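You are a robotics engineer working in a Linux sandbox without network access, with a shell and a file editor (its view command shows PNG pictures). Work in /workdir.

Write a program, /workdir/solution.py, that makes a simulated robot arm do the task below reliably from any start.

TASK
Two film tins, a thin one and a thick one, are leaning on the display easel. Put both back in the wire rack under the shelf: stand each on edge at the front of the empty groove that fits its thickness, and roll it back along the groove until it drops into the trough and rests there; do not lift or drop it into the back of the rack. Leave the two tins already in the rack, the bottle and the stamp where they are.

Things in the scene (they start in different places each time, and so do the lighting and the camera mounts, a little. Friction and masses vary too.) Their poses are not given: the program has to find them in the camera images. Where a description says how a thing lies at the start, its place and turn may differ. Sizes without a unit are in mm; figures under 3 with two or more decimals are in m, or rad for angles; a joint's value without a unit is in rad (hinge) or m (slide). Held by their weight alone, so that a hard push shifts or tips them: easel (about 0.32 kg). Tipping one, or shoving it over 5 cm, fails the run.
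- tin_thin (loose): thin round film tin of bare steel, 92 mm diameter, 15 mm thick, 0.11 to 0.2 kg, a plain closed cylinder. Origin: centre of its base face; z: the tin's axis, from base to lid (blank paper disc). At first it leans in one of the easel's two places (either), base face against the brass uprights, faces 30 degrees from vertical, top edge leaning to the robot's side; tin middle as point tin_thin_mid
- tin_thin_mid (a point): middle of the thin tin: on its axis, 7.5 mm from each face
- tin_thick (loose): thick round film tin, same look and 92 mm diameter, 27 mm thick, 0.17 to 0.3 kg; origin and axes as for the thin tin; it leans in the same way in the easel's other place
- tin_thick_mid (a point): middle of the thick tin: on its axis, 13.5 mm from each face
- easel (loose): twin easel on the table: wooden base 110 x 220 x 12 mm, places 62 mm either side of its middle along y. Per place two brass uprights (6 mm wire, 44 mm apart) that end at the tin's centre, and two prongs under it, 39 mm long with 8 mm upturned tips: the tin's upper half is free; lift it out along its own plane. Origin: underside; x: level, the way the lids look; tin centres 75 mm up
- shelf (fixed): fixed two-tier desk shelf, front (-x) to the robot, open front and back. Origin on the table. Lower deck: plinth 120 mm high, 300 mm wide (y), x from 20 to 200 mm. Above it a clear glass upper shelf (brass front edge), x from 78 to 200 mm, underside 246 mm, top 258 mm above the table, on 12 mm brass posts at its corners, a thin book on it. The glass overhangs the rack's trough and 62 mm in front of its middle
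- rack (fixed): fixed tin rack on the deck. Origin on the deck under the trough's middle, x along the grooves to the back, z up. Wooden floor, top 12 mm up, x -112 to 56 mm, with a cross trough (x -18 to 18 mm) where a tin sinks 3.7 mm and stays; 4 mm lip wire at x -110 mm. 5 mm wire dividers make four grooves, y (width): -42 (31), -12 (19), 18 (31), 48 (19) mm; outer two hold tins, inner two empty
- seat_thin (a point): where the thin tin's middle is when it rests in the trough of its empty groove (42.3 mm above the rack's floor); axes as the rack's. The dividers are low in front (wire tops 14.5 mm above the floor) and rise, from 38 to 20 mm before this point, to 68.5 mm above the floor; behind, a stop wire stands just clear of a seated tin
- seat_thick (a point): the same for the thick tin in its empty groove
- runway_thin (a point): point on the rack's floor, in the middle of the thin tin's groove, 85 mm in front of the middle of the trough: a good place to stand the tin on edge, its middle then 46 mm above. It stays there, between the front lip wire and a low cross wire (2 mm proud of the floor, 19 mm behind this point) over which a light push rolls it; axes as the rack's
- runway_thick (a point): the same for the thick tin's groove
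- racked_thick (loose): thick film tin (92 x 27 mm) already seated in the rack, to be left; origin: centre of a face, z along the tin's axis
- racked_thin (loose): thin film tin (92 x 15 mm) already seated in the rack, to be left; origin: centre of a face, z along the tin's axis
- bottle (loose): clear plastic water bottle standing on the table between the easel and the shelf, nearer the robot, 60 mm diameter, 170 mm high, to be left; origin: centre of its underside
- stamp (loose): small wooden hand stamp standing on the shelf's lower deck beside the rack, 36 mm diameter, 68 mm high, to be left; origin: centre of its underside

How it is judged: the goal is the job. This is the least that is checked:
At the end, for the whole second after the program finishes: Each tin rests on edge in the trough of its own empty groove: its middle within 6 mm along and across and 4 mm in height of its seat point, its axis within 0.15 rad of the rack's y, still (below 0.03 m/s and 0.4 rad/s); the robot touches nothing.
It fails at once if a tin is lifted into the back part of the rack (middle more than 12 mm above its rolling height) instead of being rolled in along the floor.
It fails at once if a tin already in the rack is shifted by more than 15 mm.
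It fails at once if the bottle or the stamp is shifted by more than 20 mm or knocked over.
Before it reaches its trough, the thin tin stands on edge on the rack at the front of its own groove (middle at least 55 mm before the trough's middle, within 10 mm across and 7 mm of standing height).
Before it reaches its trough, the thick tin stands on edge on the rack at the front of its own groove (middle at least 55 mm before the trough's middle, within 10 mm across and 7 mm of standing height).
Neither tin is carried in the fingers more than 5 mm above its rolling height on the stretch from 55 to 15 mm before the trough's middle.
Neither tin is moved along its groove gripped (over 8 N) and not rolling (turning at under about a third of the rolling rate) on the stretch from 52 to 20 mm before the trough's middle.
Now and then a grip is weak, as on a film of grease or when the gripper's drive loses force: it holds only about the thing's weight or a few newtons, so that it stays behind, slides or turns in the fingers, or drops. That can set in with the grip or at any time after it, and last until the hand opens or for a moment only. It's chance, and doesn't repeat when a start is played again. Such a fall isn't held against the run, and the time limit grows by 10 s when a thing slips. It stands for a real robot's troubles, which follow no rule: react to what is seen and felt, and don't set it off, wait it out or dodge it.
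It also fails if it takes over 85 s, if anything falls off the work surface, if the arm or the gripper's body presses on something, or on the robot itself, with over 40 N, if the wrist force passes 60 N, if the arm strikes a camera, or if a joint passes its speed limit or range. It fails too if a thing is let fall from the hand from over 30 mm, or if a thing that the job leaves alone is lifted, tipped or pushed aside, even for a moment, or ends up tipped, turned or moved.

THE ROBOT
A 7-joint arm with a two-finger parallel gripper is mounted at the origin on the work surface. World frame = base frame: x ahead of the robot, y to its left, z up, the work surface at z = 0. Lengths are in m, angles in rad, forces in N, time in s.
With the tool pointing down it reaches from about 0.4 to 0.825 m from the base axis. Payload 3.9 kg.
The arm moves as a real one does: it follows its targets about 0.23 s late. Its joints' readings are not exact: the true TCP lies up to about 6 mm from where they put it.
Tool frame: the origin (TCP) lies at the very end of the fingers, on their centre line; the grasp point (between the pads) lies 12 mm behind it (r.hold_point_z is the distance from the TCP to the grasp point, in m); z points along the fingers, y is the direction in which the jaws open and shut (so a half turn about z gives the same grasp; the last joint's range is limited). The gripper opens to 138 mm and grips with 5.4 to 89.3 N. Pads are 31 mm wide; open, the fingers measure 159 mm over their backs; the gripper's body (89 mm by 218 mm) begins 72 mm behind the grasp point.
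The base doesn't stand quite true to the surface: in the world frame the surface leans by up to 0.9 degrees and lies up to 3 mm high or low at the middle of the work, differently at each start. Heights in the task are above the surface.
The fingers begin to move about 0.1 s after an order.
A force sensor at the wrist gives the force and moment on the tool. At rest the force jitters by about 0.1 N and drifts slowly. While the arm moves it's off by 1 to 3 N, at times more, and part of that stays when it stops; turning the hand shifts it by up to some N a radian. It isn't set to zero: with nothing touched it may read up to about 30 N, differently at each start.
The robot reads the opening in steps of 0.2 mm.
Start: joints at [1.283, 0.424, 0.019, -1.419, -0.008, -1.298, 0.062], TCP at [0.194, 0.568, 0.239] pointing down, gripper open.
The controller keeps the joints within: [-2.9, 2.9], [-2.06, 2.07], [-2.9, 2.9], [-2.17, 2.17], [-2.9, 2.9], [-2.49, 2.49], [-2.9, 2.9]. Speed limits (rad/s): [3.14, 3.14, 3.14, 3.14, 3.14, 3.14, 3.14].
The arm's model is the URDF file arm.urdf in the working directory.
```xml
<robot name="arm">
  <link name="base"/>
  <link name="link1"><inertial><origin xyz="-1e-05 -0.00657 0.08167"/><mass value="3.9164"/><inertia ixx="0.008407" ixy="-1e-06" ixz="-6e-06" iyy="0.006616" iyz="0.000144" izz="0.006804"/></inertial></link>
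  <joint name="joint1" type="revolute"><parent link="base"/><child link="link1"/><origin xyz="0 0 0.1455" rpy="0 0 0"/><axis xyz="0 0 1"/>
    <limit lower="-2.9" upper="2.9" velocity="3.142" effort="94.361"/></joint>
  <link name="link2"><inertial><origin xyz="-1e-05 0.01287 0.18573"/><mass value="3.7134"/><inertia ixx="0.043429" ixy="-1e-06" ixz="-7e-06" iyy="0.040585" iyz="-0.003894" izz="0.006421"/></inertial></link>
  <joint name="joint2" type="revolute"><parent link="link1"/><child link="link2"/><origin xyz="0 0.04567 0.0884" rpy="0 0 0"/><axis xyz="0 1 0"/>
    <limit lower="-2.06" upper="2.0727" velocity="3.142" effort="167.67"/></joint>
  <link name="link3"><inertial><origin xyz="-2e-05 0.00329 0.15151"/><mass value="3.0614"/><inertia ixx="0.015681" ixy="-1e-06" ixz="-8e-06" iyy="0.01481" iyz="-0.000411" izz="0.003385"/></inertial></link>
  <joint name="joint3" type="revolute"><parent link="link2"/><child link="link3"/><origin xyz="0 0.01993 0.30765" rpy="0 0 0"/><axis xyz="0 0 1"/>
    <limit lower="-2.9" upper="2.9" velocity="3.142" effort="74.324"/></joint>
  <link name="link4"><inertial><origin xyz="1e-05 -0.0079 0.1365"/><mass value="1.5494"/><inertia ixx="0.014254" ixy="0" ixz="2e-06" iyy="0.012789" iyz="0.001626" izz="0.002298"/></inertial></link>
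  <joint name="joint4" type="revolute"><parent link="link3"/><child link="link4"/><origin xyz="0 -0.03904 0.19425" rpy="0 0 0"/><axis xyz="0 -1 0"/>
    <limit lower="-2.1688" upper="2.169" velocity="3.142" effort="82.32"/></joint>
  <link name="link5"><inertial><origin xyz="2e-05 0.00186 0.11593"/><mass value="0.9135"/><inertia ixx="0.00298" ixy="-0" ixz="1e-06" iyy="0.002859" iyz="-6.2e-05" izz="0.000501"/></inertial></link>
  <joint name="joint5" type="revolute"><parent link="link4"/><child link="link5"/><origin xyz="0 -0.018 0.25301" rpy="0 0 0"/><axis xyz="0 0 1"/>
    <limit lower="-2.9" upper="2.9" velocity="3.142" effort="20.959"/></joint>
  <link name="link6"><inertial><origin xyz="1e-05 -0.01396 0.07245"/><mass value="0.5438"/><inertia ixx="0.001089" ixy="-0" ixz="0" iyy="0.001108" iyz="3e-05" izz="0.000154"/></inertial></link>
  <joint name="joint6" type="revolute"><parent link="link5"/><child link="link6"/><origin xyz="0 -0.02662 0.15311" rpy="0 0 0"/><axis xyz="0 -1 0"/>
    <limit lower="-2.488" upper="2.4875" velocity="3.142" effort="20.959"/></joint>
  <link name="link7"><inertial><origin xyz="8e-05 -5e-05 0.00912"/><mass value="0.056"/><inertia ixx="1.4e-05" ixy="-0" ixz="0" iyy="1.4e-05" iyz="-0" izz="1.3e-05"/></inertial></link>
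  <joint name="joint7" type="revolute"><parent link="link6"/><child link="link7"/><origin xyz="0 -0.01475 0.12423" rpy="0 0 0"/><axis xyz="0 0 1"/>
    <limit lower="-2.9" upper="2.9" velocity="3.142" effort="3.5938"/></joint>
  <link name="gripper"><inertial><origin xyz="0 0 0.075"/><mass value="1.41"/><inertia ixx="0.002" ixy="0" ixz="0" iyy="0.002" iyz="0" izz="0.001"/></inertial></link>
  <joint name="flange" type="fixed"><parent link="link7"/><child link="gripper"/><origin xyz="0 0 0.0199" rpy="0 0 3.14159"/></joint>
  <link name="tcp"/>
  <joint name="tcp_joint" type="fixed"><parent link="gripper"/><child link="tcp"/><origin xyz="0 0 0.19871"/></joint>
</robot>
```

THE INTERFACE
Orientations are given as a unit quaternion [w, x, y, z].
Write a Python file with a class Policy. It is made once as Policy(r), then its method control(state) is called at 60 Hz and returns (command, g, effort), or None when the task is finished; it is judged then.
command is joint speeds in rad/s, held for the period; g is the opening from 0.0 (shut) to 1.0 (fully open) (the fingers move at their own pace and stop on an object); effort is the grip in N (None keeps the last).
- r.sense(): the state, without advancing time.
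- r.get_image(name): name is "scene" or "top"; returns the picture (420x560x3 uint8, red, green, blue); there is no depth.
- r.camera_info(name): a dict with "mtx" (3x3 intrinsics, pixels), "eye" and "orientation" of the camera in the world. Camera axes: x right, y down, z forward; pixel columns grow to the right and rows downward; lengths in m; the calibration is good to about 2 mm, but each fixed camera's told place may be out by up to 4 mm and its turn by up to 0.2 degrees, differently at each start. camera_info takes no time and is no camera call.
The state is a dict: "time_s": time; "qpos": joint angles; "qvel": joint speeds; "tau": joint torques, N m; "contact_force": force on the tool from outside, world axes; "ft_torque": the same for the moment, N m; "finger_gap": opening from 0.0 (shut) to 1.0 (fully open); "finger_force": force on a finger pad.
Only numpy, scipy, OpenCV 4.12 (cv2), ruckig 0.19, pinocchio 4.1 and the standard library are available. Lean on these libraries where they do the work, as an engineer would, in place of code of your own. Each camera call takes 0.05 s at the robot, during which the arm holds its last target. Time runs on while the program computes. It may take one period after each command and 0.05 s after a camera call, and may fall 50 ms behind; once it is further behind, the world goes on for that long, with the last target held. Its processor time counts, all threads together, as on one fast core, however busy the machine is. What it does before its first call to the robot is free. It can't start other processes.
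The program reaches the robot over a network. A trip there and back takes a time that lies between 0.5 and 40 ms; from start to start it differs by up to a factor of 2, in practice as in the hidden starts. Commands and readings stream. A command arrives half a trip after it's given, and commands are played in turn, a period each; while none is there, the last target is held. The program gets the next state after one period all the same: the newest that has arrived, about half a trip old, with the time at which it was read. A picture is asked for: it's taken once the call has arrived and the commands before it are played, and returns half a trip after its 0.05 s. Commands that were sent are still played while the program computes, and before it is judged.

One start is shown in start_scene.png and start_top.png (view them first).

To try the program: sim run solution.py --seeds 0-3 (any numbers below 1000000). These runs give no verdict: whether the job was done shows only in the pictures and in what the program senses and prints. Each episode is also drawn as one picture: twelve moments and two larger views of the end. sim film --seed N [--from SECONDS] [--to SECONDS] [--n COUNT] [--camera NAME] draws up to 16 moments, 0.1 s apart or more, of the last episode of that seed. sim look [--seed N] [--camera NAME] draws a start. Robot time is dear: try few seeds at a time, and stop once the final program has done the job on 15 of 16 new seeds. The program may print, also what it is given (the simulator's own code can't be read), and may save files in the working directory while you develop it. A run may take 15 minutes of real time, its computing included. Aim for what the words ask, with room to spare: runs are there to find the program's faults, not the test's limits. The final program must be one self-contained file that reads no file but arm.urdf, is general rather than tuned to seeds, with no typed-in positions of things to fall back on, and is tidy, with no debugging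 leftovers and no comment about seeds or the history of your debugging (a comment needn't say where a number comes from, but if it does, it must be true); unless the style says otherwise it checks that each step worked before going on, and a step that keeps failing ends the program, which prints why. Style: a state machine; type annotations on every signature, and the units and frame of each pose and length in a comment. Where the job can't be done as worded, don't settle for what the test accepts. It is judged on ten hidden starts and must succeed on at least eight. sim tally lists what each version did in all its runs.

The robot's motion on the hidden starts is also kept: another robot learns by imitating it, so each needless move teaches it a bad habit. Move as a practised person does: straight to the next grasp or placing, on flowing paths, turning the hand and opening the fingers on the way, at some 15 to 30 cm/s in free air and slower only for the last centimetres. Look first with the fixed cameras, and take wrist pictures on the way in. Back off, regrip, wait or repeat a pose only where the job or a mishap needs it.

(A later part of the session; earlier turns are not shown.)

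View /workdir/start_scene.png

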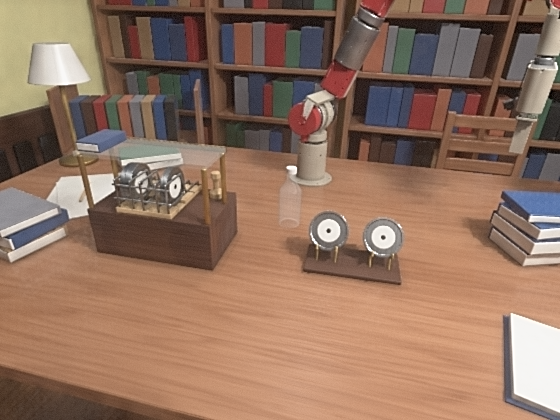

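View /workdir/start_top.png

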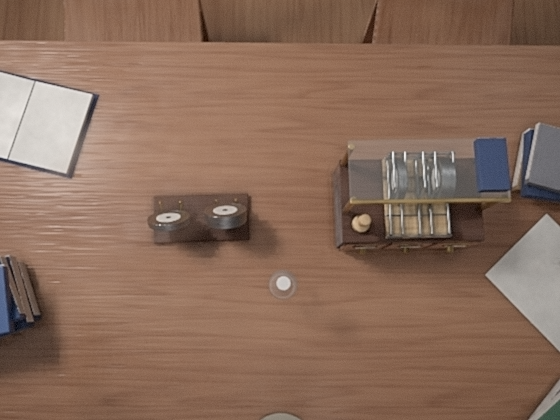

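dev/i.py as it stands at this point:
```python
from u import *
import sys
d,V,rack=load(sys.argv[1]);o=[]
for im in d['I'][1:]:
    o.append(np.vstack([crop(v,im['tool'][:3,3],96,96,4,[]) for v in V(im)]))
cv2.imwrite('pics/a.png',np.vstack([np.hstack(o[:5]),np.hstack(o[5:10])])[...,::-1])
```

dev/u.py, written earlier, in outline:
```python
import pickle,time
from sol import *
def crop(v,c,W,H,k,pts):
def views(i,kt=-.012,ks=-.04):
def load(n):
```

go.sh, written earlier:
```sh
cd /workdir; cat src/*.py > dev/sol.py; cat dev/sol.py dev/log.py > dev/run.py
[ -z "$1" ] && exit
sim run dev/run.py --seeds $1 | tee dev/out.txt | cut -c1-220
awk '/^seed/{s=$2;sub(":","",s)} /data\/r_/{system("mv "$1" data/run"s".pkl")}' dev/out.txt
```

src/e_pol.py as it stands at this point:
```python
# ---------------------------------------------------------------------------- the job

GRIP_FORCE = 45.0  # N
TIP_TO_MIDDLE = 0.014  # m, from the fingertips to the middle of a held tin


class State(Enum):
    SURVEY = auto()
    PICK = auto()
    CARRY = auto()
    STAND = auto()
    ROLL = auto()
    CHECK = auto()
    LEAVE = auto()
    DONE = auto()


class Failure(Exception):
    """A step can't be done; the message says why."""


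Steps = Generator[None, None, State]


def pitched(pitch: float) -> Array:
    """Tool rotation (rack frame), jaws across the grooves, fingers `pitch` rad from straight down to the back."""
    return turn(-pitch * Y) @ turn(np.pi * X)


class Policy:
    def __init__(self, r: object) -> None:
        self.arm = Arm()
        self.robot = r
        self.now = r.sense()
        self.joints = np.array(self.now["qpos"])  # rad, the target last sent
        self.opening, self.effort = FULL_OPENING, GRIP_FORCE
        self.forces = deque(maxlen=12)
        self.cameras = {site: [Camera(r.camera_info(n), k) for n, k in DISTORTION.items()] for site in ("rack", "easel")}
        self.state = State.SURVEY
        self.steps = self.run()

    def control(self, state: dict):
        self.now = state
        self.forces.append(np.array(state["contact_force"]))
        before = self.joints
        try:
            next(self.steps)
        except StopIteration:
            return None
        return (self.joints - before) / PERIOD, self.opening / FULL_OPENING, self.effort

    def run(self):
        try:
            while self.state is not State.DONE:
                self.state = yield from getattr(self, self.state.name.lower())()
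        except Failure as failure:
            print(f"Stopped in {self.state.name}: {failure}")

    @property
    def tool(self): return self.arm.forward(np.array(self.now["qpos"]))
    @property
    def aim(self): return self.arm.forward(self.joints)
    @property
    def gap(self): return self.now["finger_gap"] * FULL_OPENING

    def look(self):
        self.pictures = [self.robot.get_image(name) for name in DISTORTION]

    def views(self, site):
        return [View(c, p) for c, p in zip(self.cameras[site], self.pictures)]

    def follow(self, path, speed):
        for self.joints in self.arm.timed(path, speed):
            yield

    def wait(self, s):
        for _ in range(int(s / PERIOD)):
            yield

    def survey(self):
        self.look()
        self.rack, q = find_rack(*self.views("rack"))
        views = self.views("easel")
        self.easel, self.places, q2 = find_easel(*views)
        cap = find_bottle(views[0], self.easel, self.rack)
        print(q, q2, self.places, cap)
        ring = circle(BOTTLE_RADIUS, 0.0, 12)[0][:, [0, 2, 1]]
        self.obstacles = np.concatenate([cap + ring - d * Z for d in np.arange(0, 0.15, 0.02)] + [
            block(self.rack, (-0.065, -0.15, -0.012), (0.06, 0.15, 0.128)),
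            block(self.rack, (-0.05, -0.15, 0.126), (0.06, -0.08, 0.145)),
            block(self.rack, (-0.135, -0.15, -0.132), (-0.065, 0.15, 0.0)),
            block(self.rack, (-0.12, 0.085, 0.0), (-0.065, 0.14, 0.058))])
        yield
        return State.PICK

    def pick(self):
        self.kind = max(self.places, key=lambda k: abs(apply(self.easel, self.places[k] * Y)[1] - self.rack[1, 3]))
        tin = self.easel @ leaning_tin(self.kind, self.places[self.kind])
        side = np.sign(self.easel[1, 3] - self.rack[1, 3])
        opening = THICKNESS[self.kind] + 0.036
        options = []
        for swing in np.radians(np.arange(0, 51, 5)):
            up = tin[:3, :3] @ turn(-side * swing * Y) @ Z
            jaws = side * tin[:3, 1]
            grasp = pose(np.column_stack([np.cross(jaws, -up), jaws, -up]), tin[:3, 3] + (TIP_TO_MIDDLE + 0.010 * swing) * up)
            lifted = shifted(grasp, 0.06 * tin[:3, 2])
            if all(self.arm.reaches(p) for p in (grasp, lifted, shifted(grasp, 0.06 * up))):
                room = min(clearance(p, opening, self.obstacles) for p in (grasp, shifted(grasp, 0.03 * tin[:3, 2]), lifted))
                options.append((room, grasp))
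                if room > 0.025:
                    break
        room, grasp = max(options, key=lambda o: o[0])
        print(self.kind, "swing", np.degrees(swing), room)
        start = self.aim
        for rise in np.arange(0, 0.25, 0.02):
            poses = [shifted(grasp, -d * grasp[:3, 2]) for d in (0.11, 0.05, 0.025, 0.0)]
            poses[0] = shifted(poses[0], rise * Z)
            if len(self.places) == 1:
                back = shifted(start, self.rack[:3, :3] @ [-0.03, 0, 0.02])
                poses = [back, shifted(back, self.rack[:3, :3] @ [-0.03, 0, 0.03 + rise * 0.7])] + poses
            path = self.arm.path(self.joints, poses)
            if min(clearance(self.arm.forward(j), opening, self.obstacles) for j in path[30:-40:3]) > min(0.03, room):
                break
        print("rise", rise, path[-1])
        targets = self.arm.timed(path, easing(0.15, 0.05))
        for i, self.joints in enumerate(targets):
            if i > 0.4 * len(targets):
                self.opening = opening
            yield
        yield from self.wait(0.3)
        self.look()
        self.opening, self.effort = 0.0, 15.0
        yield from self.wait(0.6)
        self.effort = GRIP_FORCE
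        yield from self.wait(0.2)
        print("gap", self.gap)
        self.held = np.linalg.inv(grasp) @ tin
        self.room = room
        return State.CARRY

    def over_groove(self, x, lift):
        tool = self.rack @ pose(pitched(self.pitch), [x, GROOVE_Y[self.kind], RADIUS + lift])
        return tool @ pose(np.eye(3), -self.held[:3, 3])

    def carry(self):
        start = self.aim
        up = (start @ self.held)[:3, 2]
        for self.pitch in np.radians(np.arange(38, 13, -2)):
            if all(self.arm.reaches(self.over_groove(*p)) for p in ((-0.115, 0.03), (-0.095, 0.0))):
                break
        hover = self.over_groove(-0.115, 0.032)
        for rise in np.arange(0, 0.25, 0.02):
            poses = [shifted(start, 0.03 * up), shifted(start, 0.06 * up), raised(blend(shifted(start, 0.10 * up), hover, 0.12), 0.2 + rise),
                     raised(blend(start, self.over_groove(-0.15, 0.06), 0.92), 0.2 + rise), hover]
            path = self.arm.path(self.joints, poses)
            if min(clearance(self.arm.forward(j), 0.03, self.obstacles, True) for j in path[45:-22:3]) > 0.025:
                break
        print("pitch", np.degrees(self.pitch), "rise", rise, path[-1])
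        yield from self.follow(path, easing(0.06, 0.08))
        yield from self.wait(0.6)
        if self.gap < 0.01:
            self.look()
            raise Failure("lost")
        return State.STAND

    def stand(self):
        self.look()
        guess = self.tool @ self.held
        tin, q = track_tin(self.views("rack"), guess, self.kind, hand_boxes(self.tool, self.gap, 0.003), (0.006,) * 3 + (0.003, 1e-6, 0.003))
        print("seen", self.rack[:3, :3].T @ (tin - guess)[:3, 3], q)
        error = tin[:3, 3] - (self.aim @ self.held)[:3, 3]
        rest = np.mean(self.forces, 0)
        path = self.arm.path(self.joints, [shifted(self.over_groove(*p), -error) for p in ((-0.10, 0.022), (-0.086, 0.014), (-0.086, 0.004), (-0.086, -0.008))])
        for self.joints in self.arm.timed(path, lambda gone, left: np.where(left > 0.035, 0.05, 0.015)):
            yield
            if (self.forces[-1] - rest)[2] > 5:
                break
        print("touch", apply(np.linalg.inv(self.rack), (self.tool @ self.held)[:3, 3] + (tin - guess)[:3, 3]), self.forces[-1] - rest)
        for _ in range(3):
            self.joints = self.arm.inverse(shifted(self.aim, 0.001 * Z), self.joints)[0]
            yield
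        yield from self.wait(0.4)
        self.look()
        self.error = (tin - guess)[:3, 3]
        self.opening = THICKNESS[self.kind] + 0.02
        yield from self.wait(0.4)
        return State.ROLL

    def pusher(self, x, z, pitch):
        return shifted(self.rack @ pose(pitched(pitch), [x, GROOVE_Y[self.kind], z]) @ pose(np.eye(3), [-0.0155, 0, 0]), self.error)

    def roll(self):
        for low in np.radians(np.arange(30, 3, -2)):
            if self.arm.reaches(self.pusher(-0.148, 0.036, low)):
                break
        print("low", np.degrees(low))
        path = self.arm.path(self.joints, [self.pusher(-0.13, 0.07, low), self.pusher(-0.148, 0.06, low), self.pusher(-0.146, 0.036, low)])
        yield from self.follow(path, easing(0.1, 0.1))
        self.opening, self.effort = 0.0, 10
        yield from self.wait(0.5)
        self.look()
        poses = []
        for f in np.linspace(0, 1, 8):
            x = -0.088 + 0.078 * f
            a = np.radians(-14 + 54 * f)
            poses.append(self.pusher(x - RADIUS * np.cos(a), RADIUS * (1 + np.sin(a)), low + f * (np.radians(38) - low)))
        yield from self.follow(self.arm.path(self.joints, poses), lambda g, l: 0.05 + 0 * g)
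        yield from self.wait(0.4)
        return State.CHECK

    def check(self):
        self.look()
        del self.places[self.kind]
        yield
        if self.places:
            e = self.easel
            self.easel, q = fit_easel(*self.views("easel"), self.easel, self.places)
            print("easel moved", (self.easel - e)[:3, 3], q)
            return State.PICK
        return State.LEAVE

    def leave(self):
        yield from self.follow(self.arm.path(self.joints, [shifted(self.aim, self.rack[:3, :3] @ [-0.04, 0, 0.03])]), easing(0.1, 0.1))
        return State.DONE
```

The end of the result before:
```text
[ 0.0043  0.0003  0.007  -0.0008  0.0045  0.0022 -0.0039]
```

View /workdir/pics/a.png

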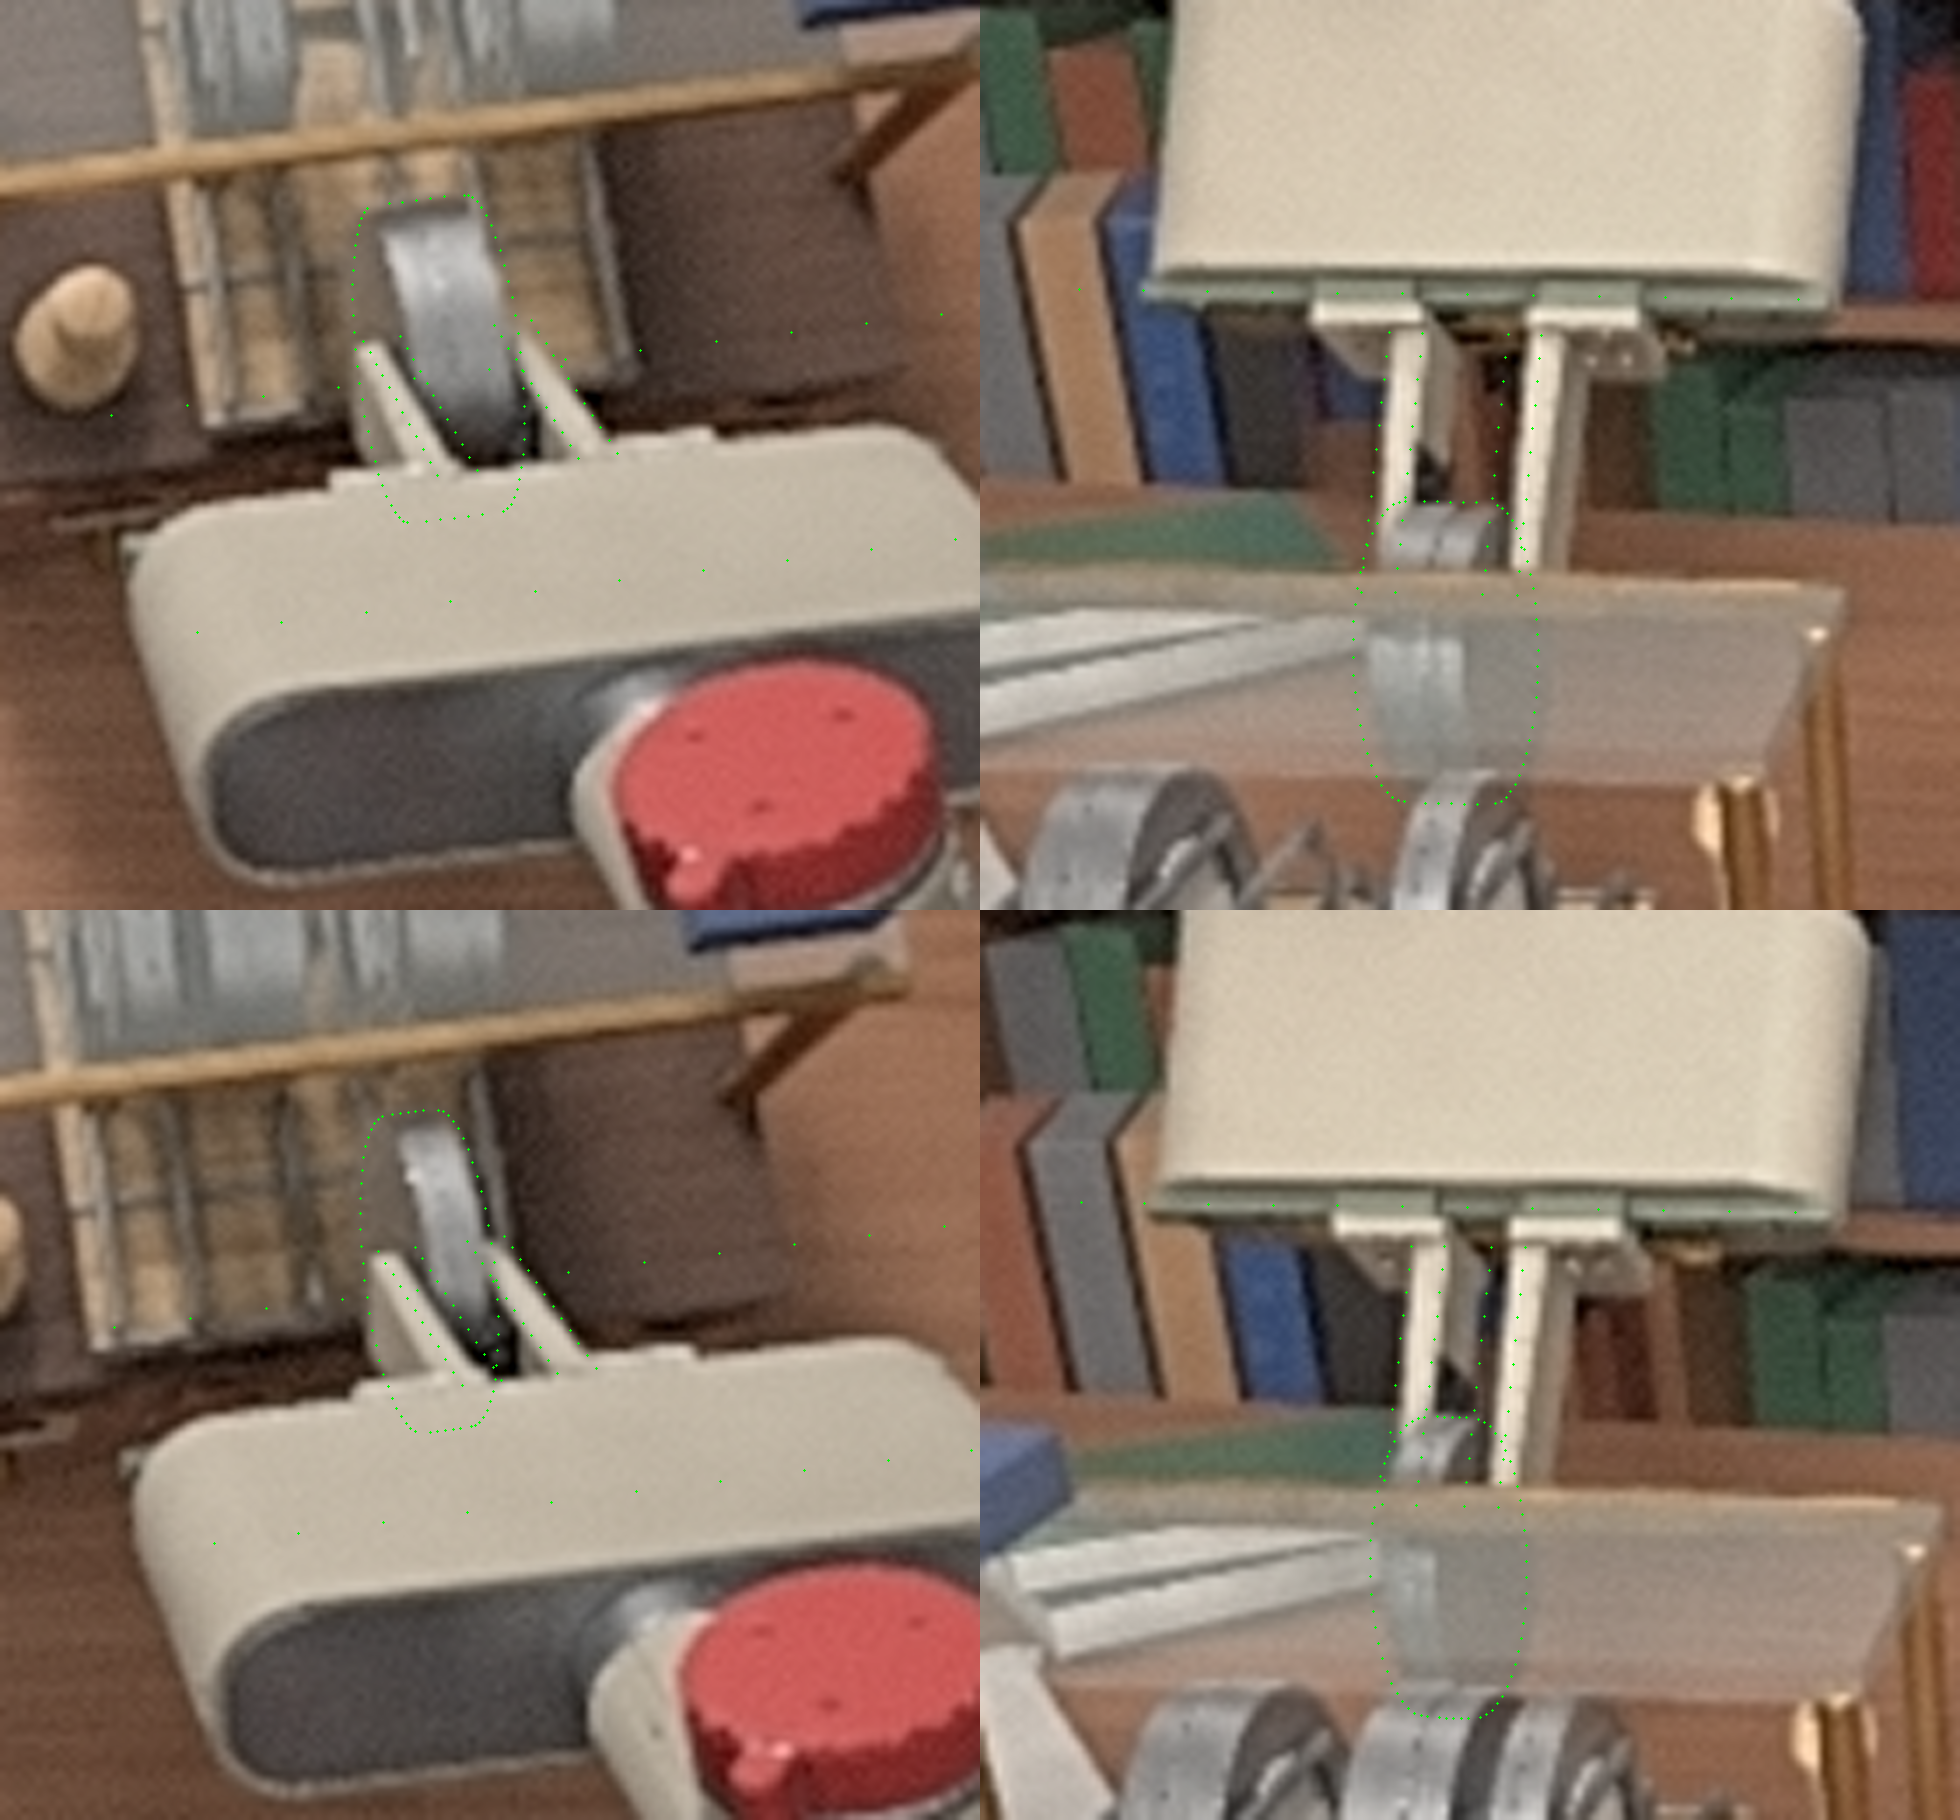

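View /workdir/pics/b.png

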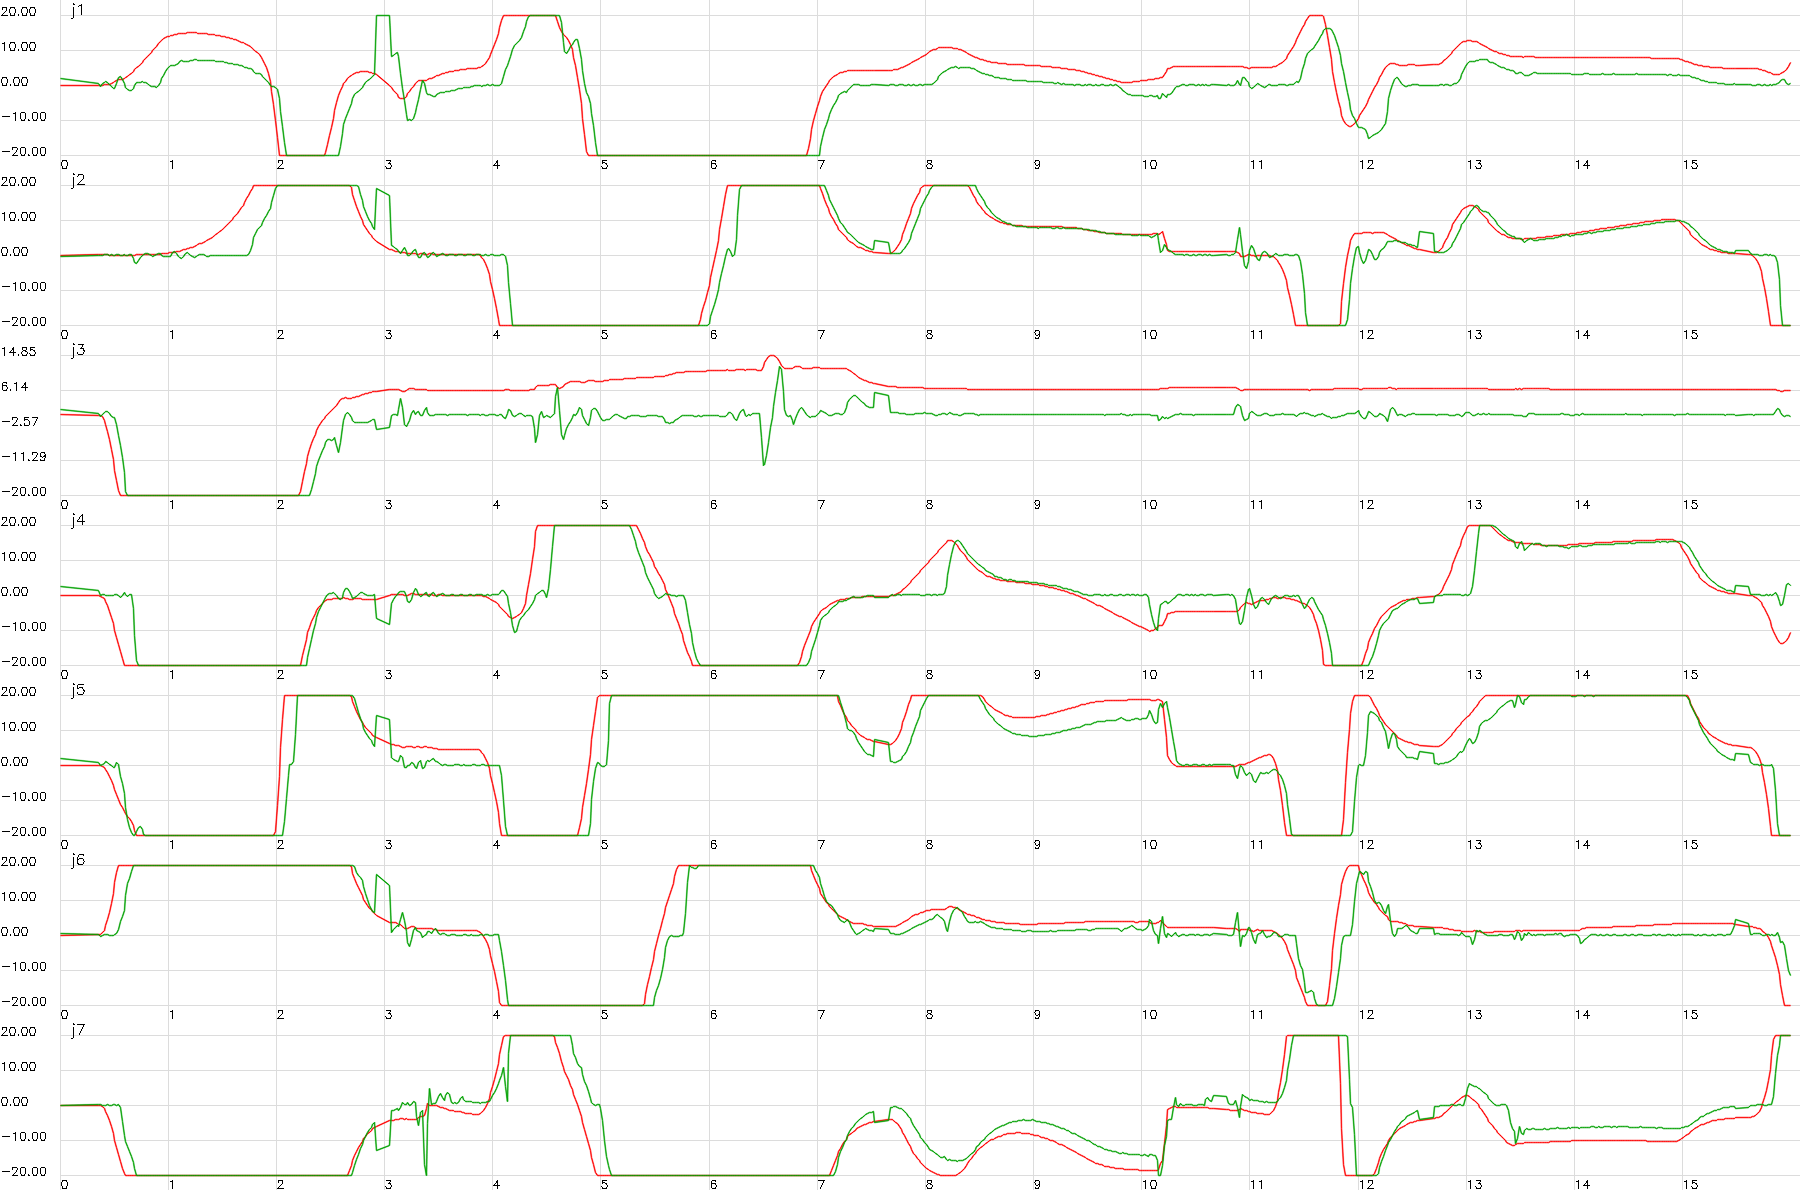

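```bash
cd /workdir; python3 - <<'E'
s=open('src/e_pol.py').read()
s=s.replace('np.array(self.now["qpos"])  # rad, the target','np.array([1.283, 0.424, 0.019, -1.419, -0.008, -1.298, 0.062])  # rad, the target')
s=s.replace('''        yield from self.wait(0.4)
        self.look()
        self.error''','''        home = self.aim
        self.state = State.LEAVE
        for sg in (1, -1, 0):
            for i in range(120):
                a = self.aim
                d = self.rack[:3, 1] * sg * 0.0001 + np.clip(home[2, 3] + 0.003 - a[2, 3], 0, .0003) * Z if sg else (home - a)[:3, 3] * 0.12
                self.joints = self.arm.inverse(shifted(a, d), self.joints)[0]
                yield
                if (sg * (np.mean(list(self.forces)[-4:], 0) - rest) @ self.rack[:3, 1] < -2.5) or (not sg and i > 25): break
        self.state = State.STAND
        yield from self.wait(0.4)
        self.look()
        self.error''')
open('src/e_pol.py','w').write(s)
E
sh dev/go.sh 2-6 | grep -v '^    [0-9.]* [A-Z]*$\|rise'
```

```text
seed 2: ran (41.57 s, 0.25 s of it while the program computed)
  peaks (forces smoothed over 0.04 s; joint_speed as a share of its limit): {'wrist_N': 13.65, 'joint_speed': 0.47}
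  printed:
    0.7208769894707532 0.7122443363746677 {'thin': -0.062, 'thick': 0.062} [ 0.4   -0.024  0.17 ]
    thin swing 0.0 0.06
    gap 0.014864238988225033
    seen [ 0.0036 -0.0014  0.0051] 0.7247115418092512
    touch [-0.0856 -0.0117  0.0441] [-1.8154 -1.6077  6.4343]
    low 28.0
    easel moved [ 0.0019 -0.0003  0.0004] 0.6923818698947221
    thick swing 25.0 0.029708618996179142
    gap 0.02728504143044047
    seen [ 0.0017 -0.0022  0.0053] 0.6968078601589583
    touch [-0.0846  0.0184  0.0449] [-1.163  -0.8242  5.4663]
    low 29.999999999999996
    data/r_314856.pkl
seed 3: ran (41.13 s, 0.23 s of it while the program computed)
  peaks (forces smoothed over 0.04 s; joint_speed as a share of its limit): {'wrist_N': 7.57, 'joint_speed': 0.44}
  printed:
    0.7950248994839282 0.5840990682239952 {'thick': -0.062, 'thin': 0.062} [0.386 0.014 0.17 ]
    thin swing 0.0 0.06
    gap 0.014864238988225033
    seen [ 0.0002 -0.0003  0.0045] 0.5513324882976844
    touch [-0.0846 -0.012   0.0425] [-1.3881 -0.2669  5.2988]
    low 29.999999999999996
    easel moved [ 0.0004 -0.0008 -0.001 ] 0.601141312991206
    thick swing 20.0 0.06
    gap 0.02687780200610554
    seen [-0.0014 -0.0023  0.0051] 0.396963849234907
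    touch [-0.0853  0.0158  0.0431] [-1.2539 -0.1317  5.4708]
    low 26.0
    data/r_312541.pkl
seed 4: stopped at 3.40 s: the force at the wrist passed 60 N (3.4 s, 0.24 s of it while the program computed)
  peaks (forces smoothed over 0.04 s; joint_speed as a share of its limit): {'wrist_N': 61.7, 'joint_speed': 0.9}
  printed:
    0.6860686256432875 0.6400977245171219 {'thin': -0.062, 'thick': 0.062} [0.44 0.02 0.17]
    thin swing 0.0 0.06
seed 5: ran (42.03 s, 0.22 s of it while the program computed)
  peaks (forces smoothed over 0.04 s; joint_speed as a share of its limit): {'wrist_N': 9.76, 'joint_speed': 0.55}
  printed:
    0.6742560574120439 0.7052872595982724 {'thick': -0.062, 'thin': 0.062} [ 0.374 -0.054  0.17 ]
    thin swing 0.0 0.06
    gap 0.014864238988225033
    seen [-0.0031  0.0005  0.0045] 0.5065667750980308
    touch [-0.0857 -0.013   0.044 ] [-2.4557  5.3386  5.98  ]
    low 29.999999999999996
    easel moved [-0.0004  0.0006  0.0005] 0.6759472525463779
    thick swing 5.0 0.06
    gap 0.02687780200610554
    seen [ 0.0003 -0.0022  0.0009] 0.4707654743592804
    touch [-0.0859  0.016   0.0395] [ 0.2131 -0.1117  1.2159]
    low 29.999999999999996
    data/r_317803.pkl
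seed 6: ran (40.97 s, 0.22 s of it while the program computed)
  peaks (forces smoothed over 0.04 s; joint_speed as a share of its limit): {'wrist_N': 27.4, 'joint_speed': 0.45}
  printed:
    0.6404210833673883 0.5403912823406778 {'thin': -0.062, 'thick': 0.062} [0.438 0.022 0.17 ]
    thin swing 0.0 0.06
    gap 0.014864238988225033
    seen [-0.0077 -0.0054 -0.004 ] 0.5465911723766524
    touch [-0.0851 -0.0101  0.0597] [-0.7088 -0.0411  5.2578]
    low 28.0
    easel moved [-0.0006  0.0005 -0.0001] 0.5668582511507924
    thick swing 20.0 0.06
    gap 0.027081421718273
    seen [-0.005  -0.0052  0.0006] 0.664969042174837
    touch [-0.0895  0.0172  0.059 ] [-9.9361  0.4298  6.5899]
    low 29.999999999999996
    data/r_359022.pkl
seed 2 drawn, picture: /workdir/pics/film_14_2.png
seed 3 drawn, picture: /workdir/pics/film_14_3.png
seed 4 drawn, picture: /workdir/pics/film_14_4.png
seed 5 drawn, picture: /workdir/pics/film_14_5.png
seed 6 drawn, picture: /workdir/pics/film_14_6.png
5 run
```

View /workdir/pics/film_14_4.png

```bash
cd /workdir; python3 dev/i.py 6; cat > dev/gt.py <<'E'
from u import *
a=Arm();P_=[]
for n in (2,3,5,6):
    d,V,rack=load(n);L=d['L'];ri=np.linalg.inv(rack)
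    for im in (d['I'][2],d['I'][7]):
        l=[x for x in L if im['t']<=x[0]['time_s']][:420]
        P=np.array([(ri@a.forward(x[0]['qpos'])@im['held'])[:3,3] for x in l])-[-.085,GROOVE_Y[im['kind']],.046];F=np.array([x[0]['contact_force'] for x in l])@rack[:3,:3];F-=F[:5].mean(0)
        P_.append(('%d %s y(r) z(g) Fy(b) Fz(k)'%(n,im['kind']),np.clip(np.c_[P[:,1:]*1e3,F[:,1:]],-10,10)))
plot(P_,np.arange(420)/60,H=190,W=1300)
E
python3 dev/gt.py
```

View /workdir/pics/a.png

View /workdir/pics/b.png

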